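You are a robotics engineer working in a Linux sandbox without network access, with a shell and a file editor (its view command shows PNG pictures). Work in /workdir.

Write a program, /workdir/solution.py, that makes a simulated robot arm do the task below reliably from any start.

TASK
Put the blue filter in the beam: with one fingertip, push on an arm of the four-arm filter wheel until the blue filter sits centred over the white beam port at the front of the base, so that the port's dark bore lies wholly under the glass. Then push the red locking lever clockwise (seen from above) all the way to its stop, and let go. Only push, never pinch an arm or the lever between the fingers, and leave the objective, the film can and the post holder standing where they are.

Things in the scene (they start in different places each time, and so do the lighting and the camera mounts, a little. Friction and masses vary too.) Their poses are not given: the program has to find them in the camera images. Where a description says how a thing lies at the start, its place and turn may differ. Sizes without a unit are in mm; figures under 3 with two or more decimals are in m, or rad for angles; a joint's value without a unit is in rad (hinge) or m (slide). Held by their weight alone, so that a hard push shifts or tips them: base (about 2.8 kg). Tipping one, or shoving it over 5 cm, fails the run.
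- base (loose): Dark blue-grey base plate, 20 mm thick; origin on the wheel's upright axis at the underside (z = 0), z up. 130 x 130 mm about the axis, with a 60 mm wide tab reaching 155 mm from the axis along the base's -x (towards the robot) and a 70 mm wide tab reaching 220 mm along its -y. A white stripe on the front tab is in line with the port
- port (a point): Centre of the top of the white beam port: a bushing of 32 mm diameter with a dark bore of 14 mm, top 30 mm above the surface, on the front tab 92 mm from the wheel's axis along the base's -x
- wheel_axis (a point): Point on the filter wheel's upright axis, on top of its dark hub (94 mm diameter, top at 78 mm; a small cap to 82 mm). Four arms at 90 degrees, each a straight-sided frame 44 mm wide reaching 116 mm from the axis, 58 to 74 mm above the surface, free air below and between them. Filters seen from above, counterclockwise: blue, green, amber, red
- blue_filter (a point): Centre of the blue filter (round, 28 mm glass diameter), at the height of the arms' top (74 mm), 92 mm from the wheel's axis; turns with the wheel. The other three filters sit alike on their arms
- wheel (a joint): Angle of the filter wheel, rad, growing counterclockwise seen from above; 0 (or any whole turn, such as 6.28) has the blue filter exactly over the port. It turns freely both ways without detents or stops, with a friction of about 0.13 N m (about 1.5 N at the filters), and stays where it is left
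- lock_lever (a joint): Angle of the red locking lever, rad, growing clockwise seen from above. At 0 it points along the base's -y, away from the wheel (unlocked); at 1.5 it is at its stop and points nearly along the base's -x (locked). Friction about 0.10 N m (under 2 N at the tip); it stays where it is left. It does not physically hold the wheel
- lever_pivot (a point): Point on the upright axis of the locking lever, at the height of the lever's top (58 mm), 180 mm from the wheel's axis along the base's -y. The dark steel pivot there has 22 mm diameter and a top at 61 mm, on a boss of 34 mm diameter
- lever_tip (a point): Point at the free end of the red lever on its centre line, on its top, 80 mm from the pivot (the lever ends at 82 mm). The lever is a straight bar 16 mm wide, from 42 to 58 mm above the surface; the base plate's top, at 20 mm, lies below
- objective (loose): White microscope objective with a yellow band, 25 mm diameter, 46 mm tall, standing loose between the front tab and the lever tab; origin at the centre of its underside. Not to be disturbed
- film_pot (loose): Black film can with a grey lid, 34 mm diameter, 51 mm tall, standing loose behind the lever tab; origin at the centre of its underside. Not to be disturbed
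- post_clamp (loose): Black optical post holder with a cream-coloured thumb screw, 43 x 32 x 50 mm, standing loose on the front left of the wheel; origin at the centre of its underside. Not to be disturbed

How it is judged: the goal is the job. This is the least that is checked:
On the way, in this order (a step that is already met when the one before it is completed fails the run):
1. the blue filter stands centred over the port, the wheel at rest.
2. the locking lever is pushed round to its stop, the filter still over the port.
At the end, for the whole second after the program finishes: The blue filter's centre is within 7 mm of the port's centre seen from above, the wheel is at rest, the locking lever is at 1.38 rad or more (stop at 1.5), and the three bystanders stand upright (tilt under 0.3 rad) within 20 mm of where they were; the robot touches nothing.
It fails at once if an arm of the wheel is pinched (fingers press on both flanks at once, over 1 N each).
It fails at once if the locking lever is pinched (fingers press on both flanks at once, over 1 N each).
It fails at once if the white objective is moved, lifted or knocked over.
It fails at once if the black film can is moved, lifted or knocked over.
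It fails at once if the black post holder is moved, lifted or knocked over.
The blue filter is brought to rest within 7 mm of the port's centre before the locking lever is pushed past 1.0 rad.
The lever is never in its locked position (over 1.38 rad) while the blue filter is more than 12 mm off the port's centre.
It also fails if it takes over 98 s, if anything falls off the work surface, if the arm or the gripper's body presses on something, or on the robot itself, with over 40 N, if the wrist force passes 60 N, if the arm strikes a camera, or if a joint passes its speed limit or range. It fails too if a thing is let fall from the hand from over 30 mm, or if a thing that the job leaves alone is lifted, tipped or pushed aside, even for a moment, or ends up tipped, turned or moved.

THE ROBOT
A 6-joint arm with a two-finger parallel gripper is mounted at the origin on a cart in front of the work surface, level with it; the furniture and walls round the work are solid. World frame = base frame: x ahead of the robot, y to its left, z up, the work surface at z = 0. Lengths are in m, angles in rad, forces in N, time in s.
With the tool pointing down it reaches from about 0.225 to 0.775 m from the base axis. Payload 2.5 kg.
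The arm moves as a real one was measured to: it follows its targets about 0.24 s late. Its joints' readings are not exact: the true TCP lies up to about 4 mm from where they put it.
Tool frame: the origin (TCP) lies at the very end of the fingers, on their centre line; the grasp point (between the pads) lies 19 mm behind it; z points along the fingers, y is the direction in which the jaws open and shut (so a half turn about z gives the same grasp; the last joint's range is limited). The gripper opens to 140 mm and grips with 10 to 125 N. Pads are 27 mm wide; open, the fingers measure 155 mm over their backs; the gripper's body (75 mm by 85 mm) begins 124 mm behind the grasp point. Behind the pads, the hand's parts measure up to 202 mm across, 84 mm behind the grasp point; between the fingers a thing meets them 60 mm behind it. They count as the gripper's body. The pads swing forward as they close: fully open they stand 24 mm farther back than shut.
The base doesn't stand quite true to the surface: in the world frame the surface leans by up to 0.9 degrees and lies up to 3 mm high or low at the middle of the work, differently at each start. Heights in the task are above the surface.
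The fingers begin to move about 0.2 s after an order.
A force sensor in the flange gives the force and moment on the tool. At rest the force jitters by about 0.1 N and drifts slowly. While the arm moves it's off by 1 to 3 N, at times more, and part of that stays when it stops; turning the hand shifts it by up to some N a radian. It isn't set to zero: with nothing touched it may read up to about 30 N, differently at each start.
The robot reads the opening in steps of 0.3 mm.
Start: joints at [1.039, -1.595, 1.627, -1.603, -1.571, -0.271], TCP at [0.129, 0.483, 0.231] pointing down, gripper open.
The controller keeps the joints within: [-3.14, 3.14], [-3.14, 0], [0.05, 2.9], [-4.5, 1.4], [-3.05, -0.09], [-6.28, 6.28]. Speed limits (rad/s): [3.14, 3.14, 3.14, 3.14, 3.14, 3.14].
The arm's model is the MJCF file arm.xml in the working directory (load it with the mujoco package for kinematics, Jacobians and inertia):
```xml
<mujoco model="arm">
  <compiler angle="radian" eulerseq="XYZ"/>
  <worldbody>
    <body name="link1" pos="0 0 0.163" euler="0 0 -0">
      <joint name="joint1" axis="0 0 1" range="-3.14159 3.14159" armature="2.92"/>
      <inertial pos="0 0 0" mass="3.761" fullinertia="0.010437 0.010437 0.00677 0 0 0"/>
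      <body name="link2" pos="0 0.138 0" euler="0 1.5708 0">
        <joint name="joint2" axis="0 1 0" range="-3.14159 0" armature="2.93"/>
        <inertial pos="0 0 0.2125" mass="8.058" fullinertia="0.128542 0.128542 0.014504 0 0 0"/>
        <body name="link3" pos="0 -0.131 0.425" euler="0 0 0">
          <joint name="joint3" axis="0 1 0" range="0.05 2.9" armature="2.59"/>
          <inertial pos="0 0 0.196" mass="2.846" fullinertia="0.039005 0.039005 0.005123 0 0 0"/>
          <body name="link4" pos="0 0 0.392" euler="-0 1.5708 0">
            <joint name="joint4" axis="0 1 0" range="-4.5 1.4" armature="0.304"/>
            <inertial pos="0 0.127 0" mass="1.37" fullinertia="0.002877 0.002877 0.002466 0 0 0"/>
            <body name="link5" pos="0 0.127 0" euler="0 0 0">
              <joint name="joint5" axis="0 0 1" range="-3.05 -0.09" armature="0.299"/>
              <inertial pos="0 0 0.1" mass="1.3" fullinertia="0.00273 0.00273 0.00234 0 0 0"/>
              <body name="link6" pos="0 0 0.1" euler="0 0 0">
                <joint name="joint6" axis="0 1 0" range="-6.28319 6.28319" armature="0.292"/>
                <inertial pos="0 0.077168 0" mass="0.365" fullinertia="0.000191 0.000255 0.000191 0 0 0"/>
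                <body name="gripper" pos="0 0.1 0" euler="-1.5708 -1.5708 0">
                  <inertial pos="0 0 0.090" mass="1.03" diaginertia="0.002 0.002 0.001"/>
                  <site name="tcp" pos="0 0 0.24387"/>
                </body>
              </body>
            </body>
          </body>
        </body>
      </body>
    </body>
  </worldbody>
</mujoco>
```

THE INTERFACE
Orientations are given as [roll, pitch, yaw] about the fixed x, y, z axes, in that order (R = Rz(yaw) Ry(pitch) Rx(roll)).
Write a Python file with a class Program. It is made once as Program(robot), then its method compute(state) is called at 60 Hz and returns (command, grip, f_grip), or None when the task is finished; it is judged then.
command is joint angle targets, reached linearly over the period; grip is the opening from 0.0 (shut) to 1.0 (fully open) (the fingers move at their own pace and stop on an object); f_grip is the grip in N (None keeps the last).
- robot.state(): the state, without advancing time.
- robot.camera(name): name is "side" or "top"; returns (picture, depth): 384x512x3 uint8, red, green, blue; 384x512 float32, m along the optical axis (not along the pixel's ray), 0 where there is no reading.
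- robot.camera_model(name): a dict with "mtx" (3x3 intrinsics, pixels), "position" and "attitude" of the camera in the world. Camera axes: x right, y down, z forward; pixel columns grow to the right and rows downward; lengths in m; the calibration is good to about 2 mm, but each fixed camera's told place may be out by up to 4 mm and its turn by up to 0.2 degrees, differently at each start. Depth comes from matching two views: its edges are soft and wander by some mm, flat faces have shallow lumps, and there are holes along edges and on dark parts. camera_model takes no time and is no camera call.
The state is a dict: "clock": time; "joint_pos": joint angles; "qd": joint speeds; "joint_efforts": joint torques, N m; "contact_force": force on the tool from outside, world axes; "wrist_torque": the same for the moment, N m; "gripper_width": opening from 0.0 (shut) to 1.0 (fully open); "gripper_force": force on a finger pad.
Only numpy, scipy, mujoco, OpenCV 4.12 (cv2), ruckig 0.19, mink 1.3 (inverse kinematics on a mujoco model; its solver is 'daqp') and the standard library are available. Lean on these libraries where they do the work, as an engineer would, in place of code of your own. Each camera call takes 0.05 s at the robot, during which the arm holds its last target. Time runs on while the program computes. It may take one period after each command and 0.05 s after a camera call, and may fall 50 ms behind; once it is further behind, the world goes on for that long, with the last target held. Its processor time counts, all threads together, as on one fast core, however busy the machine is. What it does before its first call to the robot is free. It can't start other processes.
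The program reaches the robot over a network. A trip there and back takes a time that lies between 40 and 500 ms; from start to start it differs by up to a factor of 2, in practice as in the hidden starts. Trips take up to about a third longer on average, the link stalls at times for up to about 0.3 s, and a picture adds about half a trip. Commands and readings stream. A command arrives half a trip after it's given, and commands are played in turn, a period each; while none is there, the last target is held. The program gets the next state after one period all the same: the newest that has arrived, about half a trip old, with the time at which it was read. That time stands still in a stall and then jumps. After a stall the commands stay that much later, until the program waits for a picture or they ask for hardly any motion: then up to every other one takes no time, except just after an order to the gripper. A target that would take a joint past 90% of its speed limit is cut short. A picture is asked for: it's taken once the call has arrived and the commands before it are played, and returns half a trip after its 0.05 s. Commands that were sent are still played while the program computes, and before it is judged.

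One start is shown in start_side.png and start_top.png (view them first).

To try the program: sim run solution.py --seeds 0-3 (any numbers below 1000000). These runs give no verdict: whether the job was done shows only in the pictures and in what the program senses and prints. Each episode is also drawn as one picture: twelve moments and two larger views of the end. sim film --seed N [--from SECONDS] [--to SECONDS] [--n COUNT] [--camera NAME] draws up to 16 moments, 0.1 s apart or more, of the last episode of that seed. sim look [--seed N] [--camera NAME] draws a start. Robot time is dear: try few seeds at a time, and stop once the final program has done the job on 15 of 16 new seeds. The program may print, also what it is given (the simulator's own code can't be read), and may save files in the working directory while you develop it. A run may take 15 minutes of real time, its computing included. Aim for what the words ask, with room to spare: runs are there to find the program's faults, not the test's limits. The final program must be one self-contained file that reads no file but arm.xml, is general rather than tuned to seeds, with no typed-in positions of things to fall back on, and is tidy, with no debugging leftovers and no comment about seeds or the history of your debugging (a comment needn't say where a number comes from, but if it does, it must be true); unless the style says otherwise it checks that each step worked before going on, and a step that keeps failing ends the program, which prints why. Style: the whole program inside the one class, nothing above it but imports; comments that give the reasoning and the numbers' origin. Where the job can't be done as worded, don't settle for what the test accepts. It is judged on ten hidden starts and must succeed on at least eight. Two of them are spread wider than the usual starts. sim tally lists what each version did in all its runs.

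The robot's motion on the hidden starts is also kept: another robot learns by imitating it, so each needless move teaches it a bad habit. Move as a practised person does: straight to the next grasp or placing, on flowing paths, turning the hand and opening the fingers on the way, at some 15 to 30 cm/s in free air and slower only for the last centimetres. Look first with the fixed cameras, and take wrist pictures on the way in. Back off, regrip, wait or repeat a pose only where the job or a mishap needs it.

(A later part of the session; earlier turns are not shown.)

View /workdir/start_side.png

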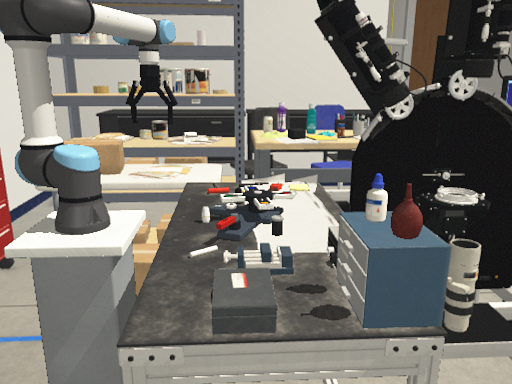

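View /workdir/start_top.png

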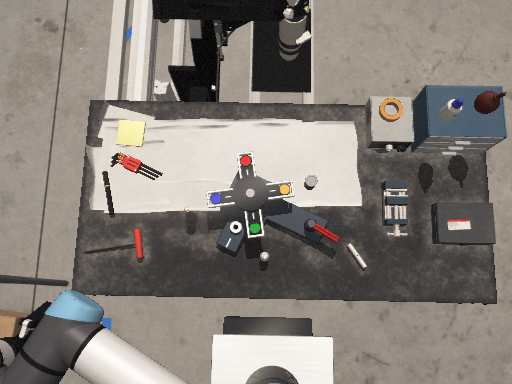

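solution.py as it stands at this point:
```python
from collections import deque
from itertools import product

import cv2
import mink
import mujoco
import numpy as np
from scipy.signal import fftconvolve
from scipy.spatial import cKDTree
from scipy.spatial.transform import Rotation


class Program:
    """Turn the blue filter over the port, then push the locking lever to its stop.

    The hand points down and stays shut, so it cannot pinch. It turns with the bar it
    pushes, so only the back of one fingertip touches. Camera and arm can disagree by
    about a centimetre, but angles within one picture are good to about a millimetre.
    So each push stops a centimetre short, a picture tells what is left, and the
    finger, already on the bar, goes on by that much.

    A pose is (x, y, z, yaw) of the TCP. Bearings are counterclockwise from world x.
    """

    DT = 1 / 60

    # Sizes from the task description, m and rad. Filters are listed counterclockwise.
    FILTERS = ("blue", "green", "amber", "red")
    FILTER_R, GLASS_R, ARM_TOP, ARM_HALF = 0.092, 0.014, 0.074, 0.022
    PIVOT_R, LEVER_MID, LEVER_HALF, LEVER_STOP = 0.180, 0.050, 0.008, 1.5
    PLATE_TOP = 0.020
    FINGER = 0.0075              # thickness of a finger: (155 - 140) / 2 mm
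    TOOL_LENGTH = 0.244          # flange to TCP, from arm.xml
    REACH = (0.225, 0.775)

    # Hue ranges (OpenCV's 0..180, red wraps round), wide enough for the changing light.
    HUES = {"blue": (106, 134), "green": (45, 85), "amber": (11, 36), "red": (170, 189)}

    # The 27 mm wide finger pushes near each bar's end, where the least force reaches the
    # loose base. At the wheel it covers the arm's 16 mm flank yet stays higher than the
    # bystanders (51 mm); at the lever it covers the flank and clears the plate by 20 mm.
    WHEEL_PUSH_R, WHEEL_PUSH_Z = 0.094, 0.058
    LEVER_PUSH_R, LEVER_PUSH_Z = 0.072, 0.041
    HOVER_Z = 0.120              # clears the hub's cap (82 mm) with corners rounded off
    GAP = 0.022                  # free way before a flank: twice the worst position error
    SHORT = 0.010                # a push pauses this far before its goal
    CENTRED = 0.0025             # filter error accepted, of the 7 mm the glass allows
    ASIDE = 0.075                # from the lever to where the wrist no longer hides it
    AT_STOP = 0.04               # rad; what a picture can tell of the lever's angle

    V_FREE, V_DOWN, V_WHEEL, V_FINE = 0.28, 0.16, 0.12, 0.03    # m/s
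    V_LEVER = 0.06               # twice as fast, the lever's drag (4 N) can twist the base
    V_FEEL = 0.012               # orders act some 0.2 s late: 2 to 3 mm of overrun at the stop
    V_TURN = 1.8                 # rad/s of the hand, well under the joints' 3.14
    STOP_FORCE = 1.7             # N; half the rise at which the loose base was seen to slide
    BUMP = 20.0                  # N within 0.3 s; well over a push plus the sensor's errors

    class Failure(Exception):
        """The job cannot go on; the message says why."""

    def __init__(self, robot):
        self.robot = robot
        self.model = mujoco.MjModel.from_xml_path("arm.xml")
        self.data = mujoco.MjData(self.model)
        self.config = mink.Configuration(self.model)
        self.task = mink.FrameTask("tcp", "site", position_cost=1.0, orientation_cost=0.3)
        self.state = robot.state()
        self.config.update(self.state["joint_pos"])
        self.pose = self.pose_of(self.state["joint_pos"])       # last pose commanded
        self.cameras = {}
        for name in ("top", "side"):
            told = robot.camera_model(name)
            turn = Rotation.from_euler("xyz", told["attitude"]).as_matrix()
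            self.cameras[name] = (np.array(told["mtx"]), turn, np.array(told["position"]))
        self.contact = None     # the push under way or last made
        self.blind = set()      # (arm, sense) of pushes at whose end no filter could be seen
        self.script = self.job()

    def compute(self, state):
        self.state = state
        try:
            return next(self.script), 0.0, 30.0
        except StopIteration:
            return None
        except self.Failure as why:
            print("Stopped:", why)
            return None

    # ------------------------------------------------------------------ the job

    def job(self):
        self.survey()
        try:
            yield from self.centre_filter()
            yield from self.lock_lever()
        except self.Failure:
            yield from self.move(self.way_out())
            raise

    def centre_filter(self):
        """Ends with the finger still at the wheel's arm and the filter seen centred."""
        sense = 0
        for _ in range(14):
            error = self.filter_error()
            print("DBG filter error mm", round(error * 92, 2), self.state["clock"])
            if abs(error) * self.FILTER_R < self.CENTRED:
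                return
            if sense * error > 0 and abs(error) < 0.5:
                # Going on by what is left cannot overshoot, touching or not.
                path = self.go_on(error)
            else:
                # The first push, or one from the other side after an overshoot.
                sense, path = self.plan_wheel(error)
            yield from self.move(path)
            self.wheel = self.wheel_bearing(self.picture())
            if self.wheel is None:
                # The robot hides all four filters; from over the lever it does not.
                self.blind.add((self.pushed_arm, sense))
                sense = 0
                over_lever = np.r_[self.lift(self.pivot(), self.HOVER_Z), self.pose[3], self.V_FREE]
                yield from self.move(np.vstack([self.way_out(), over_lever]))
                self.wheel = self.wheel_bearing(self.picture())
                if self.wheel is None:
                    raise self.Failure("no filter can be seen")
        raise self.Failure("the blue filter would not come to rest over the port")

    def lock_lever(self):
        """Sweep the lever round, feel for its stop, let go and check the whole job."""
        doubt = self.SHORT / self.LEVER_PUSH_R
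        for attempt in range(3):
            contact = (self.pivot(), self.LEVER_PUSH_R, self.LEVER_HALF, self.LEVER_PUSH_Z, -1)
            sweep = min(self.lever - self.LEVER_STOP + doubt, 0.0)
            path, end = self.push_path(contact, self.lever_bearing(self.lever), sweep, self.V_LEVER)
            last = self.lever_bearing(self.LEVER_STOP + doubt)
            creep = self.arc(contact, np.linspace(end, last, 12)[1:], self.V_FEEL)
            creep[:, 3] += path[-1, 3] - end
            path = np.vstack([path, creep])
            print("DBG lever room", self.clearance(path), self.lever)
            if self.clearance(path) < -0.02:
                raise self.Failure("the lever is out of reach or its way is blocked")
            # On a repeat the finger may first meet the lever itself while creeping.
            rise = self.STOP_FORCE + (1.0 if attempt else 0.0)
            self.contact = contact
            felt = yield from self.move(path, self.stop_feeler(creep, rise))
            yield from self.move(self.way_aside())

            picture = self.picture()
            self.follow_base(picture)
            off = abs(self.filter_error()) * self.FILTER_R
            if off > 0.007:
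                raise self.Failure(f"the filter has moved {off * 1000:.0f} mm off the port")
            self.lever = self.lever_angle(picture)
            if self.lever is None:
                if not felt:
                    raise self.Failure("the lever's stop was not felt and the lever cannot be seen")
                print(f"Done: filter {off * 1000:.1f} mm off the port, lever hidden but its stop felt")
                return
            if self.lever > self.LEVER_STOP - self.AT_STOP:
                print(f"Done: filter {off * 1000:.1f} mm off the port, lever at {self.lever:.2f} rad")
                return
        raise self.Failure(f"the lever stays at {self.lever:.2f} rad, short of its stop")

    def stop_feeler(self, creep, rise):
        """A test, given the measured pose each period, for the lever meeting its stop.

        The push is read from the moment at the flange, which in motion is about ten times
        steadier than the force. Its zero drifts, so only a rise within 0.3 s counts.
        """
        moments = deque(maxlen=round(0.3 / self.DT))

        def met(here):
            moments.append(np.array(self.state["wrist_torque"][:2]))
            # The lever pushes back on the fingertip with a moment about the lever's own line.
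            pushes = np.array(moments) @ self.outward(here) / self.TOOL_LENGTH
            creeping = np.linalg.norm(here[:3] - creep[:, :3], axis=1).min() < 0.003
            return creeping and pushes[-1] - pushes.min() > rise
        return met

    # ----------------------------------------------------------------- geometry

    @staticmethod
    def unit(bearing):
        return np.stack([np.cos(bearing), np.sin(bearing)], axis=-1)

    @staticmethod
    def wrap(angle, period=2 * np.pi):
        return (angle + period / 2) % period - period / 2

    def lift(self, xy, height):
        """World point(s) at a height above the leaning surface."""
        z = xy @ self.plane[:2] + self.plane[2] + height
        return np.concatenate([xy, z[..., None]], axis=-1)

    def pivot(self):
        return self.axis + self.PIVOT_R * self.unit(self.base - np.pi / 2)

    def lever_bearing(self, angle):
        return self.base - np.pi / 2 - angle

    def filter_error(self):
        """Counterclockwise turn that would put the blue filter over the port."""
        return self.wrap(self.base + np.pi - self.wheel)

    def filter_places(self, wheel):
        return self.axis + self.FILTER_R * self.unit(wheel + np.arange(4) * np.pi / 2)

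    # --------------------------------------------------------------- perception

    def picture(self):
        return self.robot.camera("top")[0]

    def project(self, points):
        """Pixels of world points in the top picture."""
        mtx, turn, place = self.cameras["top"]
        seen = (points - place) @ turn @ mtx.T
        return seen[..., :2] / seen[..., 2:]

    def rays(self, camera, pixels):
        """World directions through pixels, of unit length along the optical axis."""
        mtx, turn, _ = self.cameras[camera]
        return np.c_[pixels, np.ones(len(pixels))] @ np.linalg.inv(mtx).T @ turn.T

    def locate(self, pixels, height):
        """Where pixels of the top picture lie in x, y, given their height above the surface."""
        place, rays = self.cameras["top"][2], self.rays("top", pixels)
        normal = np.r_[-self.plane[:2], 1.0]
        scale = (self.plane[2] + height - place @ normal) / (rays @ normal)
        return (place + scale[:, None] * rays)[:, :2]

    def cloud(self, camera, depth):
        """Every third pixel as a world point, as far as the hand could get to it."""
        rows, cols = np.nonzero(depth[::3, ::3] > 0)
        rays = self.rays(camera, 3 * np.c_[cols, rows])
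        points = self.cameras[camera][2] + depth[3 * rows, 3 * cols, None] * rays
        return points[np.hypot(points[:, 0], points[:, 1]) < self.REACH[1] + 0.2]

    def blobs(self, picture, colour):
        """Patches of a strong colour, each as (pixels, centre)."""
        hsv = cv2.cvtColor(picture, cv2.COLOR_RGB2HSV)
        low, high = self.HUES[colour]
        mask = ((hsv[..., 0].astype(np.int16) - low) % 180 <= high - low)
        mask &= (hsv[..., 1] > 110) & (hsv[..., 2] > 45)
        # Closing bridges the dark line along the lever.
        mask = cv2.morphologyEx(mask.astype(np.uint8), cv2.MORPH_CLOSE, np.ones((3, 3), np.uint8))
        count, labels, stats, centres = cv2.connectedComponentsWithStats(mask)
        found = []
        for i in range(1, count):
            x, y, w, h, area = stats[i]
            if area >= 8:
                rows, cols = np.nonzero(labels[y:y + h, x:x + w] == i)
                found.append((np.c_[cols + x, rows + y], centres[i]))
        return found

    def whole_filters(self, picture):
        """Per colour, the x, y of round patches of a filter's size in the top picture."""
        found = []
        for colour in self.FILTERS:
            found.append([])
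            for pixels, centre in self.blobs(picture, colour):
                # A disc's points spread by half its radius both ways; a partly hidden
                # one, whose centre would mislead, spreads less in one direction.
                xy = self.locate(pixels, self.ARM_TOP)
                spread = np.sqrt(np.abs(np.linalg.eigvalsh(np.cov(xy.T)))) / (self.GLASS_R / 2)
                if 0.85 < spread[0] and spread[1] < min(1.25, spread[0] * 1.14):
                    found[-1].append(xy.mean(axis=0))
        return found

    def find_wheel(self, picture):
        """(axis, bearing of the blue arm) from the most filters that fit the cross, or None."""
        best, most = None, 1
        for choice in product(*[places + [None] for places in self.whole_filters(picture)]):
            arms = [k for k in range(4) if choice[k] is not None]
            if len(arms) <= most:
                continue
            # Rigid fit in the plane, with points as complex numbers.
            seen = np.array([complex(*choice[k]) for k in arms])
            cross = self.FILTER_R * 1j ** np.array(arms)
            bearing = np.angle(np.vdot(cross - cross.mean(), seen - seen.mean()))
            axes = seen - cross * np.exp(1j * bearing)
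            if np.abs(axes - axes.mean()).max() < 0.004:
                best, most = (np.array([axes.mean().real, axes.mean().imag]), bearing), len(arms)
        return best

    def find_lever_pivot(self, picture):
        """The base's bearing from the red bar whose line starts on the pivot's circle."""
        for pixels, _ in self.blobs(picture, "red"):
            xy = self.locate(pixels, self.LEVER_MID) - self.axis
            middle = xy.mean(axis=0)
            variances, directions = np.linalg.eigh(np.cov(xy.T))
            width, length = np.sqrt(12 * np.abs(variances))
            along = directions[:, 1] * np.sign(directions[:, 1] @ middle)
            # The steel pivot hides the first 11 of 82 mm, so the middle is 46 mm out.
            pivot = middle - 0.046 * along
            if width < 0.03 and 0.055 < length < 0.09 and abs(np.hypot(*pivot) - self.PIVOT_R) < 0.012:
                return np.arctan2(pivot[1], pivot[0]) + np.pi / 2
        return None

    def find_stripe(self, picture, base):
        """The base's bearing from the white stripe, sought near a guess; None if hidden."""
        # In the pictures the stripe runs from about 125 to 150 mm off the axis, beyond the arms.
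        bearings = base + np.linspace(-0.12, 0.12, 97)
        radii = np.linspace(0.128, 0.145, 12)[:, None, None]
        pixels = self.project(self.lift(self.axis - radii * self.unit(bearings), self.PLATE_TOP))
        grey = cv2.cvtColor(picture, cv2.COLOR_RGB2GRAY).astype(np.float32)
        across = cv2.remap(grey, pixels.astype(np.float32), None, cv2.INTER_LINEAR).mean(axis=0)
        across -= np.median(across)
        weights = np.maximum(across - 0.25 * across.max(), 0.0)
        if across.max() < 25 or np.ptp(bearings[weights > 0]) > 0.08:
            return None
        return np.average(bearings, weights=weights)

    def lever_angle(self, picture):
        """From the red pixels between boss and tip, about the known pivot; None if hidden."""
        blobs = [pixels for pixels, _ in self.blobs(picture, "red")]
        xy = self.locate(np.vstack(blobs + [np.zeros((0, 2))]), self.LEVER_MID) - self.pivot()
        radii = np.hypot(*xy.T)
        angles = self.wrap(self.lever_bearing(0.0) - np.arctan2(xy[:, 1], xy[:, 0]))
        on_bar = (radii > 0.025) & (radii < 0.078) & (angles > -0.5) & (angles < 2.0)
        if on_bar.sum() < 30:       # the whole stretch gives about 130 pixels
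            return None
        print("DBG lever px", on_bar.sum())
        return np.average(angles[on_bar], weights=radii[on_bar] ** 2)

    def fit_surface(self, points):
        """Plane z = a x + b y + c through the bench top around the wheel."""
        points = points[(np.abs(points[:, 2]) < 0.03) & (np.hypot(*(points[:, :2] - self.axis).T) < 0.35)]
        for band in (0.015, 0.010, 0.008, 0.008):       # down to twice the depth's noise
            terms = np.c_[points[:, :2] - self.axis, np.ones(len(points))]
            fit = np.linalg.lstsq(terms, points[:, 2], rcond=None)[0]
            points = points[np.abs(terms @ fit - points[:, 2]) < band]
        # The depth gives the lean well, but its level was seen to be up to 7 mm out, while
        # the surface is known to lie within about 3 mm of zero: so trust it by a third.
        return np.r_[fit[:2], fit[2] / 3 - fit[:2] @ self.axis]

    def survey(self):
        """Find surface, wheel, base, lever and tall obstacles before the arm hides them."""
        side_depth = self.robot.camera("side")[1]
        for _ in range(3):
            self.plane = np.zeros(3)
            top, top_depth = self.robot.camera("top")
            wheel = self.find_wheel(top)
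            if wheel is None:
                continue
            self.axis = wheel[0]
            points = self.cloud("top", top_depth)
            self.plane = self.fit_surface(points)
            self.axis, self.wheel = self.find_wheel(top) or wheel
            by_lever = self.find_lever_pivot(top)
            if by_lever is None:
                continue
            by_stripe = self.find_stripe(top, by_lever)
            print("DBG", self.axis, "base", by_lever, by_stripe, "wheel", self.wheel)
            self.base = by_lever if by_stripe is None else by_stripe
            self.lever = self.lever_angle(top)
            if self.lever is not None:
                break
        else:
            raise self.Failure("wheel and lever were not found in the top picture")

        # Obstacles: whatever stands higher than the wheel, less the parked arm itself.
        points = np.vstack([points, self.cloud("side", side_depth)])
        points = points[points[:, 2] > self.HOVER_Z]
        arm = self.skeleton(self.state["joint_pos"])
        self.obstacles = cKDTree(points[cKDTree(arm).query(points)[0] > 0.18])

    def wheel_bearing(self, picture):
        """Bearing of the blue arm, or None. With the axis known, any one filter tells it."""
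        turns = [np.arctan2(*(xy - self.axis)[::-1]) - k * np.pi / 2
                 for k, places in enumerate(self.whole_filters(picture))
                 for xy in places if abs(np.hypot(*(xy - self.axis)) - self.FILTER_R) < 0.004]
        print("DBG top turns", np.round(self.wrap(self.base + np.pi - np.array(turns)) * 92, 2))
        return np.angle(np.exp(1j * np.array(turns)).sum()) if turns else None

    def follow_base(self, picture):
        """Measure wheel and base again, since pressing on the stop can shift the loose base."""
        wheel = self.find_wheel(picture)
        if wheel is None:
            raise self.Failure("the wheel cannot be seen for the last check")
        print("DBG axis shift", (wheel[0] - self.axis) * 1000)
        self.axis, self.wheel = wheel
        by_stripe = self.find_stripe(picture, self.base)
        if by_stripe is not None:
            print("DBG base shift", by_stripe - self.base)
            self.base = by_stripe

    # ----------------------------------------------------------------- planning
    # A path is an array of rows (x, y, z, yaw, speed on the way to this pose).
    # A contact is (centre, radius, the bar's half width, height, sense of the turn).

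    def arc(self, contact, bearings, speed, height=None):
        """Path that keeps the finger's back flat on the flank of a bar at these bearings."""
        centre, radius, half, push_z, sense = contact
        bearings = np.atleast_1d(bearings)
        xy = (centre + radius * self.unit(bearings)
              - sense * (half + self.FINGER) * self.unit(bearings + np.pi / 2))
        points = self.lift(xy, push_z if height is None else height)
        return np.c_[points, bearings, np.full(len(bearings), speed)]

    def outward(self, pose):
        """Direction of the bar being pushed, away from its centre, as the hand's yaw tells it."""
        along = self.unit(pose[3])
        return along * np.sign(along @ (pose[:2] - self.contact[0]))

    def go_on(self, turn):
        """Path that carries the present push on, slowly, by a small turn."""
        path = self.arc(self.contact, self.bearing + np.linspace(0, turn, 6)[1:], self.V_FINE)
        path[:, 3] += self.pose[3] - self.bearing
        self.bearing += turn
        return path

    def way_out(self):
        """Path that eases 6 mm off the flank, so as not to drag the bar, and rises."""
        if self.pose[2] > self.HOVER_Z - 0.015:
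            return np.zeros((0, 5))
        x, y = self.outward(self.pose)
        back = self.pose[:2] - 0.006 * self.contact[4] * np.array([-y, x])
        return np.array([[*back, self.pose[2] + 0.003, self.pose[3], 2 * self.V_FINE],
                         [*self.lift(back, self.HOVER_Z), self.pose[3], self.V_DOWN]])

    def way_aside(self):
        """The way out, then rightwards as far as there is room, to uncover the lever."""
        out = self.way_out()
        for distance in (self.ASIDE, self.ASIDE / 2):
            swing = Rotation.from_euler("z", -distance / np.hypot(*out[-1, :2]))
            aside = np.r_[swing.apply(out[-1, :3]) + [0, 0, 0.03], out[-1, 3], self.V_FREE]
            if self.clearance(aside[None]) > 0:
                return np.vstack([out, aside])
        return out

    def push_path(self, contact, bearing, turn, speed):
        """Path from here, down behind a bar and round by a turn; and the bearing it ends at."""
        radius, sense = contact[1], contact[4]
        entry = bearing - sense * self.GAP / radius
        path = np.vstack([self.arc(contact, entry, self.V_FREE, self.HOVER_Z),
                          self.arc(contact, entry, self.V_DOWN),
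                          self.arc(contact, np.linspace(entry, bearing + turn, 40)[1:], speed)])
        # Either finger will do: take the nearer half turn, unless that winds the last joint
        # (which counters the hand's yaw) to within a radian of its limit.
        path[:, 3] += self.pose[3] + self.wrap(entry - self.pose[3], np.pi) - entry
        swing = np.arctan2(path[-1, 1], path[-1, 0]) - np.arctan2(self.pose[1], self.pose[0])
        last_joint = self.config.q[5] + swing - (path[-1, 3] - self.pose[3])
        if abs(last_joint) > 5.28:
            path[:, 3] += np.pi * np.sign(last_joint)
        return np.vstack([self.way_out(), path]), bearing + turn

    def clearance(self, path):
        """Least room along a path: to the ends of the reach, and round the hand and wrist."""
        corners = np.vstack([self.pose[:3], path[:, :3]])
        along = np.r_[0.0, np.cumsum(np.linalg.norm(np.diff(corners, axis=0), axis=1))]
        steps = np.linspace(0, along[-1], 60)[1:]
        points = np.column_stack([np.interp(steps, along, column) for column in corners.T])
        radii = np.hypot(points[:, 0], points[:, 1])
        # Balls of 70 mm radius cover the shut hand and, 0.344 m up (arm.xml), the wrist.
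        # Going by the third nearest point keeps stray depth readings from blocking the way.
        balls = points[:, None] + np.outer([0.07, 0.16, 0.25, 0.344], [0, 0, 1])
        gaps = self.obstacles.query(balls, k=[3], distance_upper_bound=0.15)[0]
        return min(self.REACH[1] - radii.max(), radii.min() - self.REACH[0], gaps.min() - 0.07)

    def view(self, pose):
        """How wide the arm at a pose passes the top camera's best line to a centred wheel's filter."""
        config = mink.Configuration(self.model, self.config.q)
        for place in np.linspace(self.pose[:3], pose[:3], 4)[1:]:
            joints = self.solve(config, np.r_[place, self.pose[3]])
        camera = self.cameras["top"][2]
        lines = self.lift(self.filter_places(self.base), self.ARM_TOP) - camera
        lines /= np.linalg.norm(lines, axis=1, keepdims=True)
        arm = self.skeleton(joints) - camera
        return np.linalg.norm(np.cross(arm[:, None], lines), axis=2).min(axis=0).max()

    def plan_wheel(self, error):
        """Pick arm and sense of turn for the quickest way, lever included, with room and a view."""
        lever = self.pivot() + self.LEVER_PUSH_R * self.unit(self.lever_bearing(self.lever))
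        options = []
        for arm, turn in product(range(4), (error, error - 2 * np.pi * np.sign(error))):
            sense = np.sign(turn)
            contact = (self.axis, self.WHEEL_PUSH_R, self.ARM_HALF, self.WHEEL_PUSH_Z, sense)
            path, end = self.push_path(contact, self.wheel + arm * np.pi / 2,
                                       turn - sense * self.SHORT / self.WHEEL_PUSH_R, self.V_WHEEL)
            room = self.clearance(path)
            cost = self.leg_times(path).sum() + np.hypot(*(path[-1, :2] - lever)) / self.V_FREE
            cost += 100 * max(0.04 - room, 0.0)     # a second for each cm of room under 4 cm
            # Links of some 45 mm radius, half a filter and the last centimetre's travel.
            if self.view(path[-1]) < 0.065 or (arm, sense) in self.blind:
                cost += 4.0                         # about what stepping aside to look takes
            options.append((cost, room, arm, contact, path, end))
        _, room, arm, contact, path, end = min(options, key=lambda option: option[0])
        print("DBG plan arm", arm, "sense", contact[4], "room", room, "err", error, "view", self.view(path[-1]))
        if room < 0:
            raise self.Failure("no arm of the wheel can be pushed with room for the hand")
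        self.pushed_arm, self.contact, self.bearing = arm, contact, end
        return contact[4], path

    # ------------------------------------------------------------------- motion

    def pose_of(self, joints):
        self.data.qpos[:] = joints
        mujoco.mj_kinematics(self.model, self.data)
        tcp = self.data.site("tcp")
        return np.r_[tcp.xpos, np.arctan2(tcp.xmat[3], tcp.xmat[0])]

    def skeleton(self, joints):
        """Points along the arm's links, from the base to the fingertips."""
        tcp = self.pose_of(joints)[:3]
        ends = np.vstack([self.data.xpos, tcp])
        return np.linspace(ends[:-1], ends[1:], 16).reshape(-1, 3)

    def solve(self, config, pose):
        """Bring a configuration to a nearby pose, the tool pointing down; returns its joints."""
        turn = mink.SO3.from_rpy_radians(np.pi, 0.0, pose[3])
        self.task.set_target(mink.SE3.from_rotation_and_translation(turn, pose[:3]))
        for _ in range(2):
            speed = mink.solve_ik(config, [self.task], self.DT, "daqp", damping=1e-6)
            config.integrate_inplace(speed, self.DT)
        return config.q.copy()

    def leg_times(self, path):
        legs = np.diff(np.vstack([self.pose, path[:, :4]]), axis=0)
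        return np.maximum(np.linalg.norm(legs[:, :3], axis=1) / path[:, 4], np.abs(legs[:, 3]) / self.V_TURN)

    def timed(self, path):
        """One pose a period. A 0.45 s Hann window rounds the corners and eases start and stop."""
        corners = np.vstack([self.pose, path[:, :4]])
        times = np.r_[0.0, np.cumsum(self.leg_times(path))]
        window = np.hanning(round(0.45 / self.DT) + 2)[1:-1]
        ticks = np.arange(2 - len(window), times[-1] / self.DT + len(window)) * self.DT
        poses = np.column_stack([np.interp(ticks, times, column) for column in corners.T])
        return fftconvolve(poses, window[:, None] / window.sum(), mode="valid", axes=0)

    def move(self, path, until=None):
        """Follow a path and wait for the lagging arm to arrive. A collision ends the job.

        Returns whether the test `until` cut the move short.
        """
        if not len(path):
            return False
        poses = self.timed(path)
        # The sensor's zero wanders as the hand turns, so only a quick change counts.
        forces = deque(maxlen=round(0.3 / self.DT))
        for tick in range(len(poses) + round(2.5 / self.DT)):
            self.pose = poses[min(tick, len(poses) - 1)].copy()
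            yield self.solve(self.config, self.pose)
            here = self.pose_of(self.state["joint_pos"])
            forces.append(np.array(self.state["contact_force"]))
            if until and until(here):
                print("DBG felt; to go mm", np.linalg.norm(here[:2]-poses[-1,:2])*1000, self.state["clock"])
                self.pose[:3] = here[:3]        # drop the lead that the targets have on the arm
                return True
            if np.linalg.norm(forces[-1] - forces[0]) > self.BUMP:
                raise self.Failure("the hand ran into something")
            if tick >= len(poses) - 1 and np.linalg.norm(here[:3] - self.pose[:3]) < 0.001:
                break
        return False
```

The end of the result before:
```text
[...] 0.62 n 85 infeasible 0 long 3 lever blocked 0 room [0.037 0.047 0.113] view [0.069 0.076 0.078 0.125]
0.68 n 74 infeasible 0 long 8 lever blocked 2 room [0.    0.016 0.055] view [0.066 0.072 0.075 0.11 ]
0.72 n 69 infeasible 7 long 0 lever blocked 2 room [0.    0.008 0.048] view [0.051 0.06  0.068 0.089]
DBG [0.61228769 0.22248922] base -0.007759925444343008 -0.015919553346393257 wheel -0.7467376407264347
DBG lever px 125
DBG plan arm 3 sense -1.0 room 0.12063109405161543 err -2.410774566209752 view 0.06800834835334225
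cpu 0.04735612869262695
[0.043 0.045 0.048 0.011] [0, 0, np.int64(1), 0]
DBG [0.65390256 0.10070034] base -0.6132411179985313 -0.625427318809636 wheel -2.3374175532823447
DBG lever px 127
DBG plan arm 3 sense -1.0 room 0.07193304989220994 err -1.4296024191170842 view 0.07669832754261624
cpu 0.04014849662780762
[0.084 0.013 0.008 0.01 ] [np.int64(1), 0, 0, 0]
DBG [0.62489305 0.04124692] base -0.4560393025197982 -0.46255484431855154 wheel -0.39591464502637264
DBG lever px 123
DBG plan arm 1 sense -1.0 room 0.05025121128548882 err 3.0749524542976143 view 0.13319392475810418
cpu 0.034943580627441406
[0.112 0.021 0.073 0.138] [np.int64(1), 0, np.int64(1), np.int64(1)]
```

```bash
cd /workdir; python - <<'E'
s=open('solution.py').read()
s=''.join(l for l in s.splitlines(True) if 'DBG' not in l)
def rep(a,b):
    global s
    assert s.count(a)==1,a
    s=s.replace(a,b)
rep('''            room = self.clearance(path)
''','''            room = self.clearance(path)
            if room < 0:
                continue
''')
rep("cost += 100 * max(0.04 - room, 0.0)     # a second for each cm of room under 4 cm","cost += 200 * max(0.04 - room, 0.0)     # 2 s for each cm of room under 4 cm")
rep('''            options.append((cost, room, arm, contact, path, end))
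        _, room, arm, contact, path, end = min(options, key=lambda option: option[0])
        if room < 0:
            raise self.Failure("no arm of the wheel can be pushed with room for the hand")
        self.pushed_arm, self.contact, self.bearing = arm, contact, end
        return contact[4], path
''','''            options.append((cost, arm, contact, end, path))
        if not options:
            raise self.Failure("no arm of the wheel can be pushed with room for the hand")
        _, self.pushed_arm, self.contact, self.bearing, path = min(options, key=lambda option: option[0])
        return self.contact[4], path
''')
rep('''    So each push stops a centimetre short, a picture tells what is left, and the
    finger, already on the bar, goes on by that much.
''','''    So the push on the wheel pauses a centimetre short, a picture tells what is left,
    and the finger, already on the arm, goes on by that much. The lever is hidden under
    the wrist as it nears its stop, so its last centimetre is done by feel.
''')
rep("# a push pauses this far before its goal","# the fast part of a push ends this far before its goal")
rep("# N; half the rise at which the loose base was seen to slide","# N; the loose base was seen to slide at a rise of 3 to 4 N")
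rep('''"""Direction of the bar''','''"""Direction of the bar''')
rep('''"""Path that carries the present push on, slowly, by a small turn."""''','''"""Path that carries the push on the wheel on, slowly, by a small turn."""''')
rep("            self.contact = contact\n","            self.contact = contact\n")
rep("# the whole stretch gives about 130 pixels","# the whole stretch gives over 100 pixels")
rep("in motion is about ten times\n        steadier than the force.","in motion is far\n        steadier than the force.")
open('solution.py','w').write(s)
E
cat solution.py; cat solution.py dev/wrap.txt > dev/forced.py; cat >> dev/forced.py <<'E'
_Q=Program
class Program(_Q):
    n=0
    def wheel_bearing(s,p):
        s.n+=1;w=super().wheel_bearing(p);print(s.state['clock'],w and s.wrap(s.base+np.pi-w)*92)
        return None if s.n==1 else w
E
sim run dev/forced.py --seeds 12
```

```text
from collections import deque
from itertools import product

import cv2
import mink
import mujoco
import numpy as np
from scipy.signal import fftconvolve
from scipy.spatial import cKDTree
from scipy.spatial.transform import Rotation


class Program:
    """Turn the blue filter over the port, then push the locking lever to its stop.

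    The hand points down and stays shut, so it cannot pinch. It turns with the bar it
    pushes, so only the back of one fingertip touches. Camera and arm can disagree by
    about a centimetre, but angles within one picture are good to about a millimetre.
    So the push on the wheel pauses a centimetre short, a picture tells what is left,
    and the finger, already on the arm, goes on by that much. The lever is hidden under
    the wrist as it nears its stop, so its last centimetre is done by feel.

    A pose is (x, y, z, yaw) of the TCP. Bearings are counterclockwise from world x.
    """

    DT = 1 / 60

    # Sizes from the task description, m and rad. Filters are listed counterclockwise.
    FILTERS = ("blue", "green", "amber", "red")
    FILTER_R, GLASS_R, ARM_TOP, ARM_HALF = 0.092, 0.014, 0.074, 0.022
    PIVOT_R, LEVER_MID, LEVER_HALF, LEVER_STOP = 0.180, 0.050, 0.008, 1.5
    PLATE_TOP = 0.020
    FINGER = 0.0075              # thickness of a finger: (155 - 140) / 2 mm
    TOOL_LENGTH = 0.244          # flange to TCP, from arm.xml
    REACH = (0.225, 0.775)

    # Hue ranges (OpenCV's 0..180, red wraps round), wide enough for the changing light.
    HUES = {"blue": (106, 134), "green": (45, 85), "amber": (11, 36), "red": (170, 189)}

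    # The 27 mm wide finger pushes near each bar's end, where the least force reaches the
    # loose base. At the wheel it covers the arm's 16 mm flank yet stays higher than the
    # bystanders (51 mm); at the lever it covers the flank and clears the plate by 20 mm.
    WHEEL_PUSH_R, WHEEL_PUSH_Z = 0.094, 0.058
    LEVER_PUSH_R, LEVER_PUSH_Z = 0.072, 0.041
    HOVER_Z = 0.120              # clears the hub's cap (82 mm) with corners rounded off
    GAP = 0.022                  # free way before a flank: twice the worst position error
    SHORT = 0.010                # the fast part of a push ends this far before its goal
    CENTRED = 0.0025             # filter error accepted, of the 7 mm the glass allows
    ASIDE = 0.075                # from the lever to where the wrist no longer hides it
    AT_STOP = 0.04               # rad; what a picture can tell of the lever's angle

    V_FREE, V_DOWN, V_WHEEL, V_FINE = 0.28, 0.16, 0.12, 0.03    # m/s
    V_LEVER = 0.06               # twice as fast, the lever's drag (4 N) can twist the base
    V_FEEL = 0.012               # orders act some 0.2 s late: 2 to 3 mm of overrun at the stop
    V_TURN = 1.8                 # rad/s of the hand, well under the joints' 3.14
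    STOP_FORCE = 1.7             # N; the loose base was seen to slide at a rise of 3 to 4 N
    BUMP = 20.0                  # N within 0.3 s; well over a push plus the sensor's errors

    class Failure(Exception):
        """The job cannot go on; the message says why."""

    def __init__(self, robot):
        self.robot = robot
        self.model = mujoco.MjModel.from_xml_path("arm.xml")
        self.data = mujoco.MjData(self.model)
        self.config = mink.Configuration(self.model)
        self.task = mink.FrameTask("tcp", "site", position_cost=1.0, orientation_cost=0.3)
        self.state = robot.state()
        self.config.update(self.state["joint_pos"])
        self.pose = self.pose_of(self.state["joint_pos"])       # last pose commanded
        self.cameras = {}
        for name in ("top", "side"):
            told = robot.camera_model(name)
            turn = Rotation.from_euler("xyz", told["attitude"]).as_matrix()
            self.cameras[name] = (np.array(told["mtx"]), turn, np.array(told["position"]))
        self.contact = None     # the push under way or last made
        self.blind = set()      # (arm, sense) of pushes at whose end no filter could be seen
        self.script = self.job()

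    def compute(self, state):
        self.state = state
        try:
            return next(self.script), 0.0, 30.0
        except StopIteration:
            return None
        except self.Failure as why:
            print("Stopped:", why)
            return None

    # ------------------------------------------------------------------ the job

    def job(self):
        self.survey()
        try:
            yield from self.centre_filter()
            yield from self.lock_lever()
        except self.Failure:
            yield from self.move(self.way_out())
            raise

    def centre_filter(self):
        """Ends with the finger still at the wheel's arm and the filter seen centred."""
        sense = 0
        for _ in range(14):
            error = self.filter_error()
            if abs(error) * self.FILTER_R < self.CENTRED:
                return
            if sense * error > 0 and abs(error) < 0.5:
                # Going on by what is left cannot overshoot, touching or not.
                path = self.go_on(error)
            else:
                # The first push, or one from the other side after an overshoot.
                sense, path = self.plan_wheel(error)
            yield from self.move(path)
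            self.wheel = self.wheel_bearing(self.picture())
            if self.wheel is None:
                # The robot hides all four filters; from over the lever it does not.
                self.blind.add((self.pushed_arm, sense))
                sense = 0
                over_lever = np.r_[self.lift(self.pivot(), self.HOVER_Z), self.pose[3], self.V_FREE]
                yield from self.move(np.vstack([self.way_out(), over_lever]))
                self.wheel = self.wheel_bearing(self.picture())
                if self.wheel is None:
                    raise self.Failure("no filter can be seen")
        raise self.Failure("the blue filter would not come to rest over the port")

    def lock_lever(self):
        """Sweep the lever round, feel for its stop, let go and check the whole job."""
        doubt = self.SHORT / self.LEVER_PUSH_R
        for attempt in range(3):
            contact = (self.pivot(), self.LEVER_PUSH_R, self.LEVER_HALF, self.LEVER_PUSH_Z, -1)
            sweep = min(self.lever - self.LEVER_STOP + doubt, 0.0)
            path, end = self.push_path(contact, self.lever_bearing(self.lever), sweep, self.V_LEVER)
            last = self.lever_bearing(self.LEVER_STOP + doubt)
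            creep = self.arc(contact, np.linspace(end, last, 12)[1:], self.V_FEEL)
            creep[:, 3] += path[-1, 3] - end
            path = np.vstack([path, creep])
            if self.clearance(path) < -0.02:
                raise self.Failure("the lever is out of reach or its way is blocked")
            # On a repeat the finger may first meet the lever itself while creeping.
            rise = self.STOP_FORCE + (1.0 if attempt else 0.0)
            self.contact = contact
            felt = yield from self.move(path, self.stop_feeler(creep, rise))
            yield from self.move(self.way_aside())

            picture = self.picture()
            self.follow_base(picture)
            off = abs(self.filter_error()) * self.FILTER_R
            if off > 0.007:
                raise self.Failure(f"the filter has moved {off * 1000:.0f} mm off the port")
            self.lever = self.lever_angle(picture)
            if self.lever is None:
                if not felt:
                    raise self.Failure("the lever's stop was not felt and the lever cannot be seen")
                print(f"Done: filter {off * 1000:.1f} mm off the port, lever hidden but its stop felt")
                return
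            if self.lever > self.LEVER_STOP - self.AT_STOP:
                print(f"Done: filter {off * 1000:.1f} mm off the port, lever at {self.lever:.2f} rad")
                return
        raise self.Failure(f"the lever stays at {self.lever:.2f} rad, short of its stop")

    def stop_feeler(self, creep, rise):
        """A test, given the measured pose each period, for the lever meeting its stop.

        The push is read from the moment at the flange, which in motion is far
        steadier than the force. Its zero drifts, so only a rise within 0.3 s counts.
        """
        moments = deque(maxlen=round(0.3 / self.DT))

        def met(here):
            moments.append(np.array(self.state["wrist_torque"][:2]))
            # The lever pushes back on the fingertip with a moment about the lever's own line.
            pushes = np.array(moments) @ self.outward(here) / self.TOOL_LENGTH
            creeping = np.linalg.norm(here[:3] - creep[:, :3], axis=1).min() < 0.003
            return creeping and pushes[-1] - pushes.min() > rise
        return met

    # ----------------------------------------------------------------- geometry

    @staticmethod
    def unit(bearing):
        return np.stack([np.cos(bearing), np.sin(bearing)], axis=-1)

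    @staticmethod
    def wrap(angle, period=2 * np.pi):
        return (angle + period / 2) % period - period / 2

    def lift(self, xy, height):
        """World point(s) at a height above the leaning surface."""
        z = xy @ self.plane[:2] + self.plane[2] + height
        return np.concatenate([xy, z[..., None]], axis=-1)

    def pivot(self):
        return self.axis + self.PIVOT_R * self.unit(self.base - np.pi / 2)

    def lever_bearing(self, angle):
        return self.base - np.pi / 2 - angle

    def filter_error(self):
        """Counterclockwise turn that would put the blue filter over the port."""
        return self.wrap(self.base + np.pi - self.wheel)

    def filter_places(self, wheel):
        return self.axis + self.FILTER_R * self.unit(wheel + np.arange(4) * np.pi / 2)

    # --------------------------------------------------------------- perception

    def picture(self):
        return self.robot.camera("top")[0]

    def project(self, points):
        """Pixels of world points in the top picture."""
        mtx, turn, place = self.cameras["top"]
        seen = (points - place) @ turn @ mtx.T
        return seen[..., :2] / seen[..., 2:]

    def rays(self, camera, pixels):
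        """World directions through pixels, of unit length along the optical axis."""
        mtx, turn, _ = self.cameras[camera]
        return np.c_[pixels, np.ones(len(pixels))] @ np.linalg.inv(mtx).T @ turn.T

    def locate(self, pixels, height):
        """Where pixels of the top picture lie in x, y, given their height above the surface."""
        place, rays = self.cameras["top"][2], self.rays("top", pixels)
        normal = np.r_[-self.plane[:2], 1.0]
        scale = (self.plane[2] + height - place @ normal) / (rays @ normal)
        return (place + scale[:, None] * rays)[:, :2]

    def cloud(self, camera, depth):
        """Every third pixel as a world point, as far as the hand could get to it."""
        rows, cols = np.nonzero(depth[::3, ::3] > 0)
        rays = self.rays(camera, 3 * np.c_[cols, rows])
        points = self.cameras[camera][2] + depth[3 * rows, 3 * cols, None] * rays
        return points[np.hypot(points[:, 0], points[:, 1]) < self.REACH[1] + 0.2]

    def blobs(self, picture, colour):
        """Patches of a strong colour, each as (pixels, centre)."""
        hsv = cv2.cvtColor(picture, cv2.COLOR_RGB2HSV)
        low, high = self.HUES[colour]
        mask = ((hsv[..., 0].astype(np.int16) - low) % 180 <= high - low)
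        mask &= (hsv[..., 1] > 110) & (hsv[..., 2] > 45)
        # Closing bridges the dark line along the lever.
        mask = cv2.morphologyEx(mask.astype(np.uint8), cv2.MORPH_CLOSE, np.ones((3, 3), np.uint8))
        count, labels, stats, centres = cv2.connectedComponentsWithStats(mask)
        found = []
        for i in range(1, count):
            x, y, w, h, area = stats[i]
            if area >= 8:
                rows, cols = np.nonzero(labels[y:y + h, x:x + w] == i)
                found.append((np.c_[cols + x, rows + y], centres[i]))
        return found

    def whole_filters(self, picture):
        """Per colour, the x, y of round patches of a filter's size in the top picture."""
        found = []
        for colour in self.FILTERS:
            found.append([])
            for pixels, centre in self.blobs(picture, colour):
                # A disc's points spread by half its radius both ways; a partly hidden
                # one, whose centre would mislead, spreads less in one direction.
                xy = self.locate(pixels, self.ARM_TOP)
                spread = np.sqrt(np.abs(np.linalg.eigvalsh(np.cov(xy.T)))) / (self.GLASS_R / 2)
                if 0.85 < spread[0] and spread[1] < min(1.25, spread[0] * 1.14):
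                    found[-1].append(xy.mean(axis=0))
        return found

    def find_wheel(self, picture):
        """(axis, bearing of the blue arm) from the most filters that fit the cross, or None."""
        best, most = None, 1
        for choice in product(*[places + [None] for places in self.whole_filters(picture)]):
            arms = [k for k in range(4) if choice[k] is not None]
            if len(arms) <= most:
                continue
            # Rigid fit in the plane, with points as complex numbers.
            seen = np.array([complex(*choice[k]) for k in arms])
            cross = self.FILTER_R * 1j ** np.array(arms)
            bearing = np.angle(np.vdot(cross - cross.mean(), seen - seen.mean()))
            axes = seen - cross * np.exp(1j * bearing)
            if np.abs(axes - axes.mean()).max() < 0.004:
                best, most = (np.array([axes.mean().real, axes.mean().imag]), bearing), len(arms)
        return best

    def find_lever_pivot(self, picture):
        """The base's bearing from the red bar whose line starts on the pivot's circle."""
        for pixels, _ in self.blobs(picture, "red"):
            xy = self.locate(pixels, self.LEVER_MID) - self.axis
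            middle = xy.mean(axis=0)
            variances, directions = np.linalg.eigh(np.cov(xy.T))
            width, length = np.sqrt(12 * np.abs(variances))
            along = directions[:, 1] * np.sign(directions[:, 1] @ middle)
            # The steel pivot hides the first 11 of 82 mm, so the middle is 46 mm out.
            pivot = middle - 0.046 * along
            if width < 0.03 and 0.055 < length < 0.09 and abs(np.hypot(*pivot) - self.PIVOT_R) < 0.012:
                return np.arctan2(pivot[1], pivot[0]) + np.pi / 2
        return None

    def find_stripe(self, picture, base):
        """The base's bearing from the white stripe, sought near a guess; None if hidden."""
        # In the pictures the stripe runs from about 125 to 150 mm off the axis, beyond the arms.
        bearings = base + np.linspace(-0.12, 0.12, 97)
        radii = np.linspace(0.128, 0.145, 12)[:, None, None]
        pixels = self.project(self.lift(self.axis - radii * self.unit(bearings), self.PLATE_TOP))
        grey = cv2.cvtColor(picture, cv2.COLOR_RGB2GRAY).astype(np.float32)
        across = cv2.remap(grey, pixels.astype(np.float32), None, cv2.INTER_LINEAR).mean(axis=0)
        across -= np.median(across)
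        weights = np.maximum(across - 0.25 * across.max(), 0.0)
        if across.max() < 25 or np.ptp(bearings[weights > 0]) > 0.08:
            return None
        return np.average(bearings, weights=weights)

    def lever_angle(self, picture):
        """From the red pixels between boss and tip, about the known pivot; None if hidden."""
        blobs = [pixels for pixels, _ in self.blobs(picture, "red")]
        xy = self.locate(np.vstack(blobs + [np.zeros((0, 2))]), self.LEVER_MID) - self.pivot()
        radii = np.hypot(*xy.T)
        angles = self.wrap(self.lever_bearing(0.0) - np.arctan2(xy[:, 1], xy[:, 0]))
        on_bar = (radii > 0.025) & (radii < 0.078) & (angles > -0.5) & (angles < 2.0)
        if on_bar.sum() < 30:       # the whole stretch gives over 100 pixels
            return None
        return np.average(angles[on_bar], weights=radii[on_bar] ** 2)

    def fit_surface(self, points):
        """Plane z = a x + b y + c through the bench top around the wheel."""
        points = points[(np.abs(points[:, 2]) < 0.03) & (np.hypot(*(points[:, :2] - self.axis).T) < 0.35)]
        for band in (0.015, 0.010, 0.008, 0.008):       # down to twice the depth's noise
            terms = np.c_[points[:, :2] - self.axis, np.ones(len(points))]
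            fit = np.linalg.lstsq(terms, points[:, 2], rcond=None)[0]
            points = points[np.abs(terms @ fit - points[:, 2]) < band]
        # The depth gives the lean well, but its level was seen to be up to 7 mm out, while
        # the surface is known to lie within about 3 mm of zero: so trust it by a third.
        return np.r_[fit[:2], fit[2] / 3 - fit[:2] @ self.axis]

    def survey(self):
        """Find surface, wheel, base, lever and tall obstacles before the arm hides them."""
        side_depth = self.robot.camera("side")[1]
        for _ in range(3):
            self.plane = np.zeros(3)
            top, top_depth = self.robot.camera("top")
            wheel = self.find_wheel(top)
            if wheel is None:
                continue
            self.axis = wheel[0]
            points = self.cloud("top", top_depth)
            self.plane = self.fit_surface(points)
            self.axis, self.wheel = self.find_wheel(top) or wheel
            by_lever = self.find_lever_pivot(top)
            if by_lever is None:
                continue
            by_stripe = self.find_stripe(top, by_lever)
            self.base = by_lever if by_stripe is None else by_stripe
            self.lever = self.lever_angle(top)
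            if self.lever is not None:
                break
        else:
            raise self.Failure("wheel and lever were not found in the top picture")

        # Obstacles: whatever stands higher than the wheel, less the parked arm itself.
        points = np.vstack([points, self.cloud("side", side_depth)])
        points = points[points[:, 2] > self.HOVER_Z]
        arm = self.skeleton(self.state["joint_pos"])
        self.obstacles = cKDTree(points[cKDTree(arm).query(points)[0] > 0.18])

    def wheel_bearing(self, picture):
        """Bearing of the blue arm, or None. With the axis known, any one filter tells it."""
        turns = [np.arctan2(*(xy - self.axis)[::-1]) - k * np.pi / 2
                 for k, places in enumerate(self.whole_filters(picture))
                 for xy in places if abs(np.hypot(*(xy - self.axis)) - self.FILTER_R) < 0.004]
        return np.angle(np.exp(1j * np.array(turns)).sum()) if turns else None

    def follow_base(self, picture):
        """Measure wheel and base again, since pressing on the stop can shift the loose base."""
        wheel = self.find_wheel(picture)
        if wheel is None:
            raise self.Failure("the wheel cannot be seen for the last check")
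        self.axis, self.wheel = wheel
        by_stripe = self.find_stripe(picture, self.base)
        if by_stripe is not None:
            self.base = by_stripe

    # ----------------------------------------------------------------- planning
    # A path is an array of rows (x, y, z, yaw, speed on the way to this pose).
    # A contact is (centre, radius, the bar's half width, height, sense of the turn).

    def arc(self, contact, bearings, speed, height=None):
        """Path that keeps the finger's back flat on the flank of a bar at these bearings."""
        centre, radius, half, push_z, sense = contact
        bearings = np.atleast_1d(bearings)
        xy = (centre + radius * self.unit(bearings)
              - sense * (half + self.FINGER) * self.unit(bearings + np.pi / 2))
        points = self.lift(xy, push_z if height is None else height)
        return np.c_[points, bearings, np.full(len(bearings), speed)]

    def outward(self, pose):
        """Direction of the bar being pushed, away from its centre, as the hand's yaw tells it."""
        along = self.unit(pose[3])
        return along * np.sign(along @ (pose[:2] - self.contact[0]))

    def go_on(self, turn):
        """Path that carries the push on the wheel on, slowly, by a small turn."""
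        path = self.arc(self.contact, self.bearing + np.linspace(0, turn, 6)[1:], self.V_FINE)
        path[:, 3] += self.pose[3] - self.bearing
        self.bearing += turn
        return path

    def way_out(self):
        """Path that eases 6 mm off the flank, so as not to drag the bar, and rises."""
        if self.pose[2] > self.HOVER_Z - 0.015:
            return np.zeros((0, 5))
        x, y = self.outward(self.pose)
        back = self.pose[:2] - 0.006 * self.contact[4] * np.array([-y, x])
        return np.array([[*back, self.pose[2] + 0.003, self.pose[3], 2 * self.V_FINE],
                         [*self.lift(back, self.HOVER_Z), self.pose[3], self.V_DOWN]])

    def way_aside(self):
        """The way out, then rightwards as far as there is room, to uncover the lever."""
        out = self.way_out()
        for distance in (self.ASIDE, self.ASIDE / 2):
            swing = Rotation.from_euler("z", -distance / np.hypot(*out[-1, :2]))
            aside = np.r_[swing.apply(out[-1, :3]) + [0, 0, 0.03], out[-1, 3], self.V_FREE]
            if self.clearance(aside[None]) > 0:
                return np.vstack([out, aside])
        return out

    def push_path(self, contact, bearing, turn, speed):
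        """Path from here, down behind a bar and round by a turn; and the bearing it ends at."""
        radius, sense = contact[1], contact[4]
        entry = bearing - sense * self.GAP / radius
        path = np.vstack([self.arc(contact, entry, self.V_FREE, self.HOVER_Z),
                          self.arc(contact, entry, self.V_DOWN),
                          self.arc(contact, np.linspace(entry, bearing + turn, 40)[1:], speed)])
        # Either finger will do: take the nearer half turn, unless that winds the last joint
        # (which counters the hand's yaw) to within a radian of its limit.
        path[:, 3] += self.pose[3] + self.wrap(entry - self.pose[3], np.pi) - entry
        swing = np.arctan2(path[-1, 1], path[-1, 0]) - np.arctan2(self.pose[1], self.pose[0])
        last_joint = self.config.q[5] + swing - (path[-1, 3] - self.pose[3])
        if abs(last_joint) > 5.28:
            path[:, 3] += np.pi * np.sign(last_joint)
        return np.vstack([self.way_out(), path]), bearing + turn

    def clearance(self, path):
        """Least room along a path: to the ends of the reach, and round the hand and wrist."""
        corners = np.vstack([self.pose[:3], path[:, :3]])
        along = np.r_[0.0, np.cumsum(np.linalg.norm(np.diff(corners, axis=0), axis=1))]
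        steps = np.linspace(0, along[-1], 60)[1:]
        points = np.column_stack([np.interp(steps, along, column) for column in corners.T])
        radii = np.hypot(points[:, 0], points[:, 1])
        # Balls of 70 mm radius cover the shut hand and, 0.344 m up (arm.xml), the wrist.
        # Going by the third nearest point keeps stray depth readings from blocking the way.
        balls = points[:, None] + np.outer([0.07, 0.16, 0.25, 0.344], [0, 0, 1])
        gaps = self.obstacles.query(balls, k=[3], distance_upper_bound=0.15)[0]
        return min(self.REACH[1] - radii.max(), radii.min() - self.REACH[0], gaps.min() - 0.07)

    def view(self, pose):
        """How wide the arm at a pose passes the top camera's best line to a centred wheel's filter."""
        config = mink.Configuration(self.model, self.config.q)
        for place in np.linspace(self.pose[:3], pose[:3], 4)[1:]:
            joints = self.solve(config, np.r_[place, self.pose[3]])
        camera = self.cameras["top"][2]
        lines = self.lift(self.filter_places(self.base), self.ARM_TOP) - camera
        lines /= np.linalg.norm(lines, axis=1, keepdims=True)
        arm = self.skeleton(joints) - camera
        return np.linalg.norm(np.cross(arm[:, None], lines), axis=2).min(axis=0).max()

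    def plan_wheel(self, error):
        """Pick arm and sense of turn for the quickest way, lever included, with room and a view."""
        lever = self.pivot() + self.LEVER_PUSH_R * self.unit(self.lever_bearing(self.lever))
        options = []
        for arm, turn in product(range(4), (error, error - 2 * np.pi * np.sign(error))):
            sense = np.sign(turn)
            contact = (self.axis, self.WHEEL_PUSH_R, self.ARM_HALF, self.WHEEL_PUSH_Z, sense)
            path, end = self.push_path(contact, self.wheel + arm * np.pi / 2,
                                       turn - sense * self.SHORT / self.WHEEL_PUSH_R, self.V_WHEEL)
            room = self.clearance(path)
            if room < 0:
                continue
            cost = self.leg_times(path).sum() + np.hypot(*(path[-1, :2] - lever)) / self.V_FREE
            cost += 200 * max(0.04 - room, 0.0)     # 2 s for each cm of room under 4 cm
            # Links of some 45 mm radius, half a filter and the last centimetre's travel.
            if self.view(path[-1]) < 0.065 or (arm, sense) in self.blind:
                cost += 4.0                         # about what stepping aside to look takes
            options.append((cost, arm, contact, end, path))
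        if not options:
            raise self.Failure("no arm of the wheel can be pushed with room for the hand")
        _, self.pushed_arm, self.contact, self.bearing, path = min(options, key=lambda option: option[0])
        return self.contact[4], path

    # ------------------------------------------------------------------- motion

    def pose_of(self, joints):
        self.data.qpos[:] = joints
        mujoco.mj_kinematics(self.model, self.data)
        tcp = self.data.site("tcp")
        return np.r_[tcp.xpos, np.arctan2(tcp.xmat[3], tcp.xmat[0])]

    def skeleton(self, joints):
        """Points along the arm's links, from the base to the fingertips."""
        tcp = self.pose_of(joints)[:3]
        ends = np.vstack([self.data.xpos, tcp])
        return np.linspace(ends[:-1], ends[1:], 16).reshape(-1, 3)

    def solve(self, config, pose):
        """Bring a configuration to a nearby pose, the tool pointing down; returns its joints."""
        turn = mink.SO3.from_rpy_radians(np.pi, 0.0, pose[3])
        self.task.set_target(mink.SE3.from_rotation_and_translation(turn, pose[:3]))
        for _ in range(2):
            speed = mink.solve_ik(config, [self.task], self.DT, "daqp", damping=1e-6)
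            config.integrate_inplace(speed, self.DT)
        return config.q.copy()

    def leg_times(self, path):
        legs = np.diff(np.vstack([self.pose, path[:, :4]]), axis=0)
        return np.maximum(np.linalg.norm(legs[:, :3], axis=1) / path[:, 4], np.abs(legs[:, 3]) / self.V_TURN)

    def timed(self, path):
        """One pose a period. A 0.45 s Hann window rounds the corners and eases start and stop."""
        corners = np.vstack([self.pose, path[:, :4]])
        times = np.r_[0.0, np.cumsum(self.leg_times(path))]
        window = np.hanning(round(0.45 / self.DT) + 2)[1:-1]
        ticks = np.arange(2 - len(window), times[-1] / self.DT + len(window)) * self.DT
        poses = np.column_stack([np.interp(ticks, times, column) for column in corners.T])
        return fftconvolve(poses, window[:, None] / window.sum(), mode="valid", axes=0)

    def move(self, path, until=None):
        """Follow a path and wait for the lagging arm to arrive. A collision ends the job.

        Returns whether the test `until` cut the move short.
        """
        if not len(path):
            return False
        poses = self.timed(path)
        # The sensor's zero wanders as the hand turns, so only a quick change counts.
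        forces = deque(maxlen=round(0.3 / self.DT))
        for tick in range(len(poses) + round(2.5 / self.DT)):
            self.pose = poses[min(tick, len(poses) - 1)].copy()
            yield self.solve(self.config, self.pose)
            here = self.pose_of(self.state["joint_pos"])
            forces.append(np.array(self.state["contact_force"]))
            if until and until(here):
                self.pose[:3] = here[:3]        # drop the lead that the targets have on the arm
                return True
            if np.linalg.norm(forces[-1] - forces[0]) > self.BUMP:
                raise self.Failure("the hand ran into something")
            if tick >= len(poses) - 1 and np.linalg.norm(here[:3] - self.pose[:3]) < 0.001:
                break
        return False
seed 12: ran (20.05 s, 0.05 s of it while the program computed)
  peaks (forces smoothed over 0.04 s; joint_speed as a share of its limit): {'wrist_N': 6.07, 'joint_speed': 0.45}
  printed:
    5.9583 -11.766777575047449
    8.525 -11.333058924478543
    10.575 -7.720440783114633
    11.7167 0.1735347499584261
    Done: filter 0.2 mm off the port, lever at 1.50 rad
    data/run_0.225_0.063.pkl
seed 12 drawn, picture: /workdir/pics/film_19_12.png
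1 run
```

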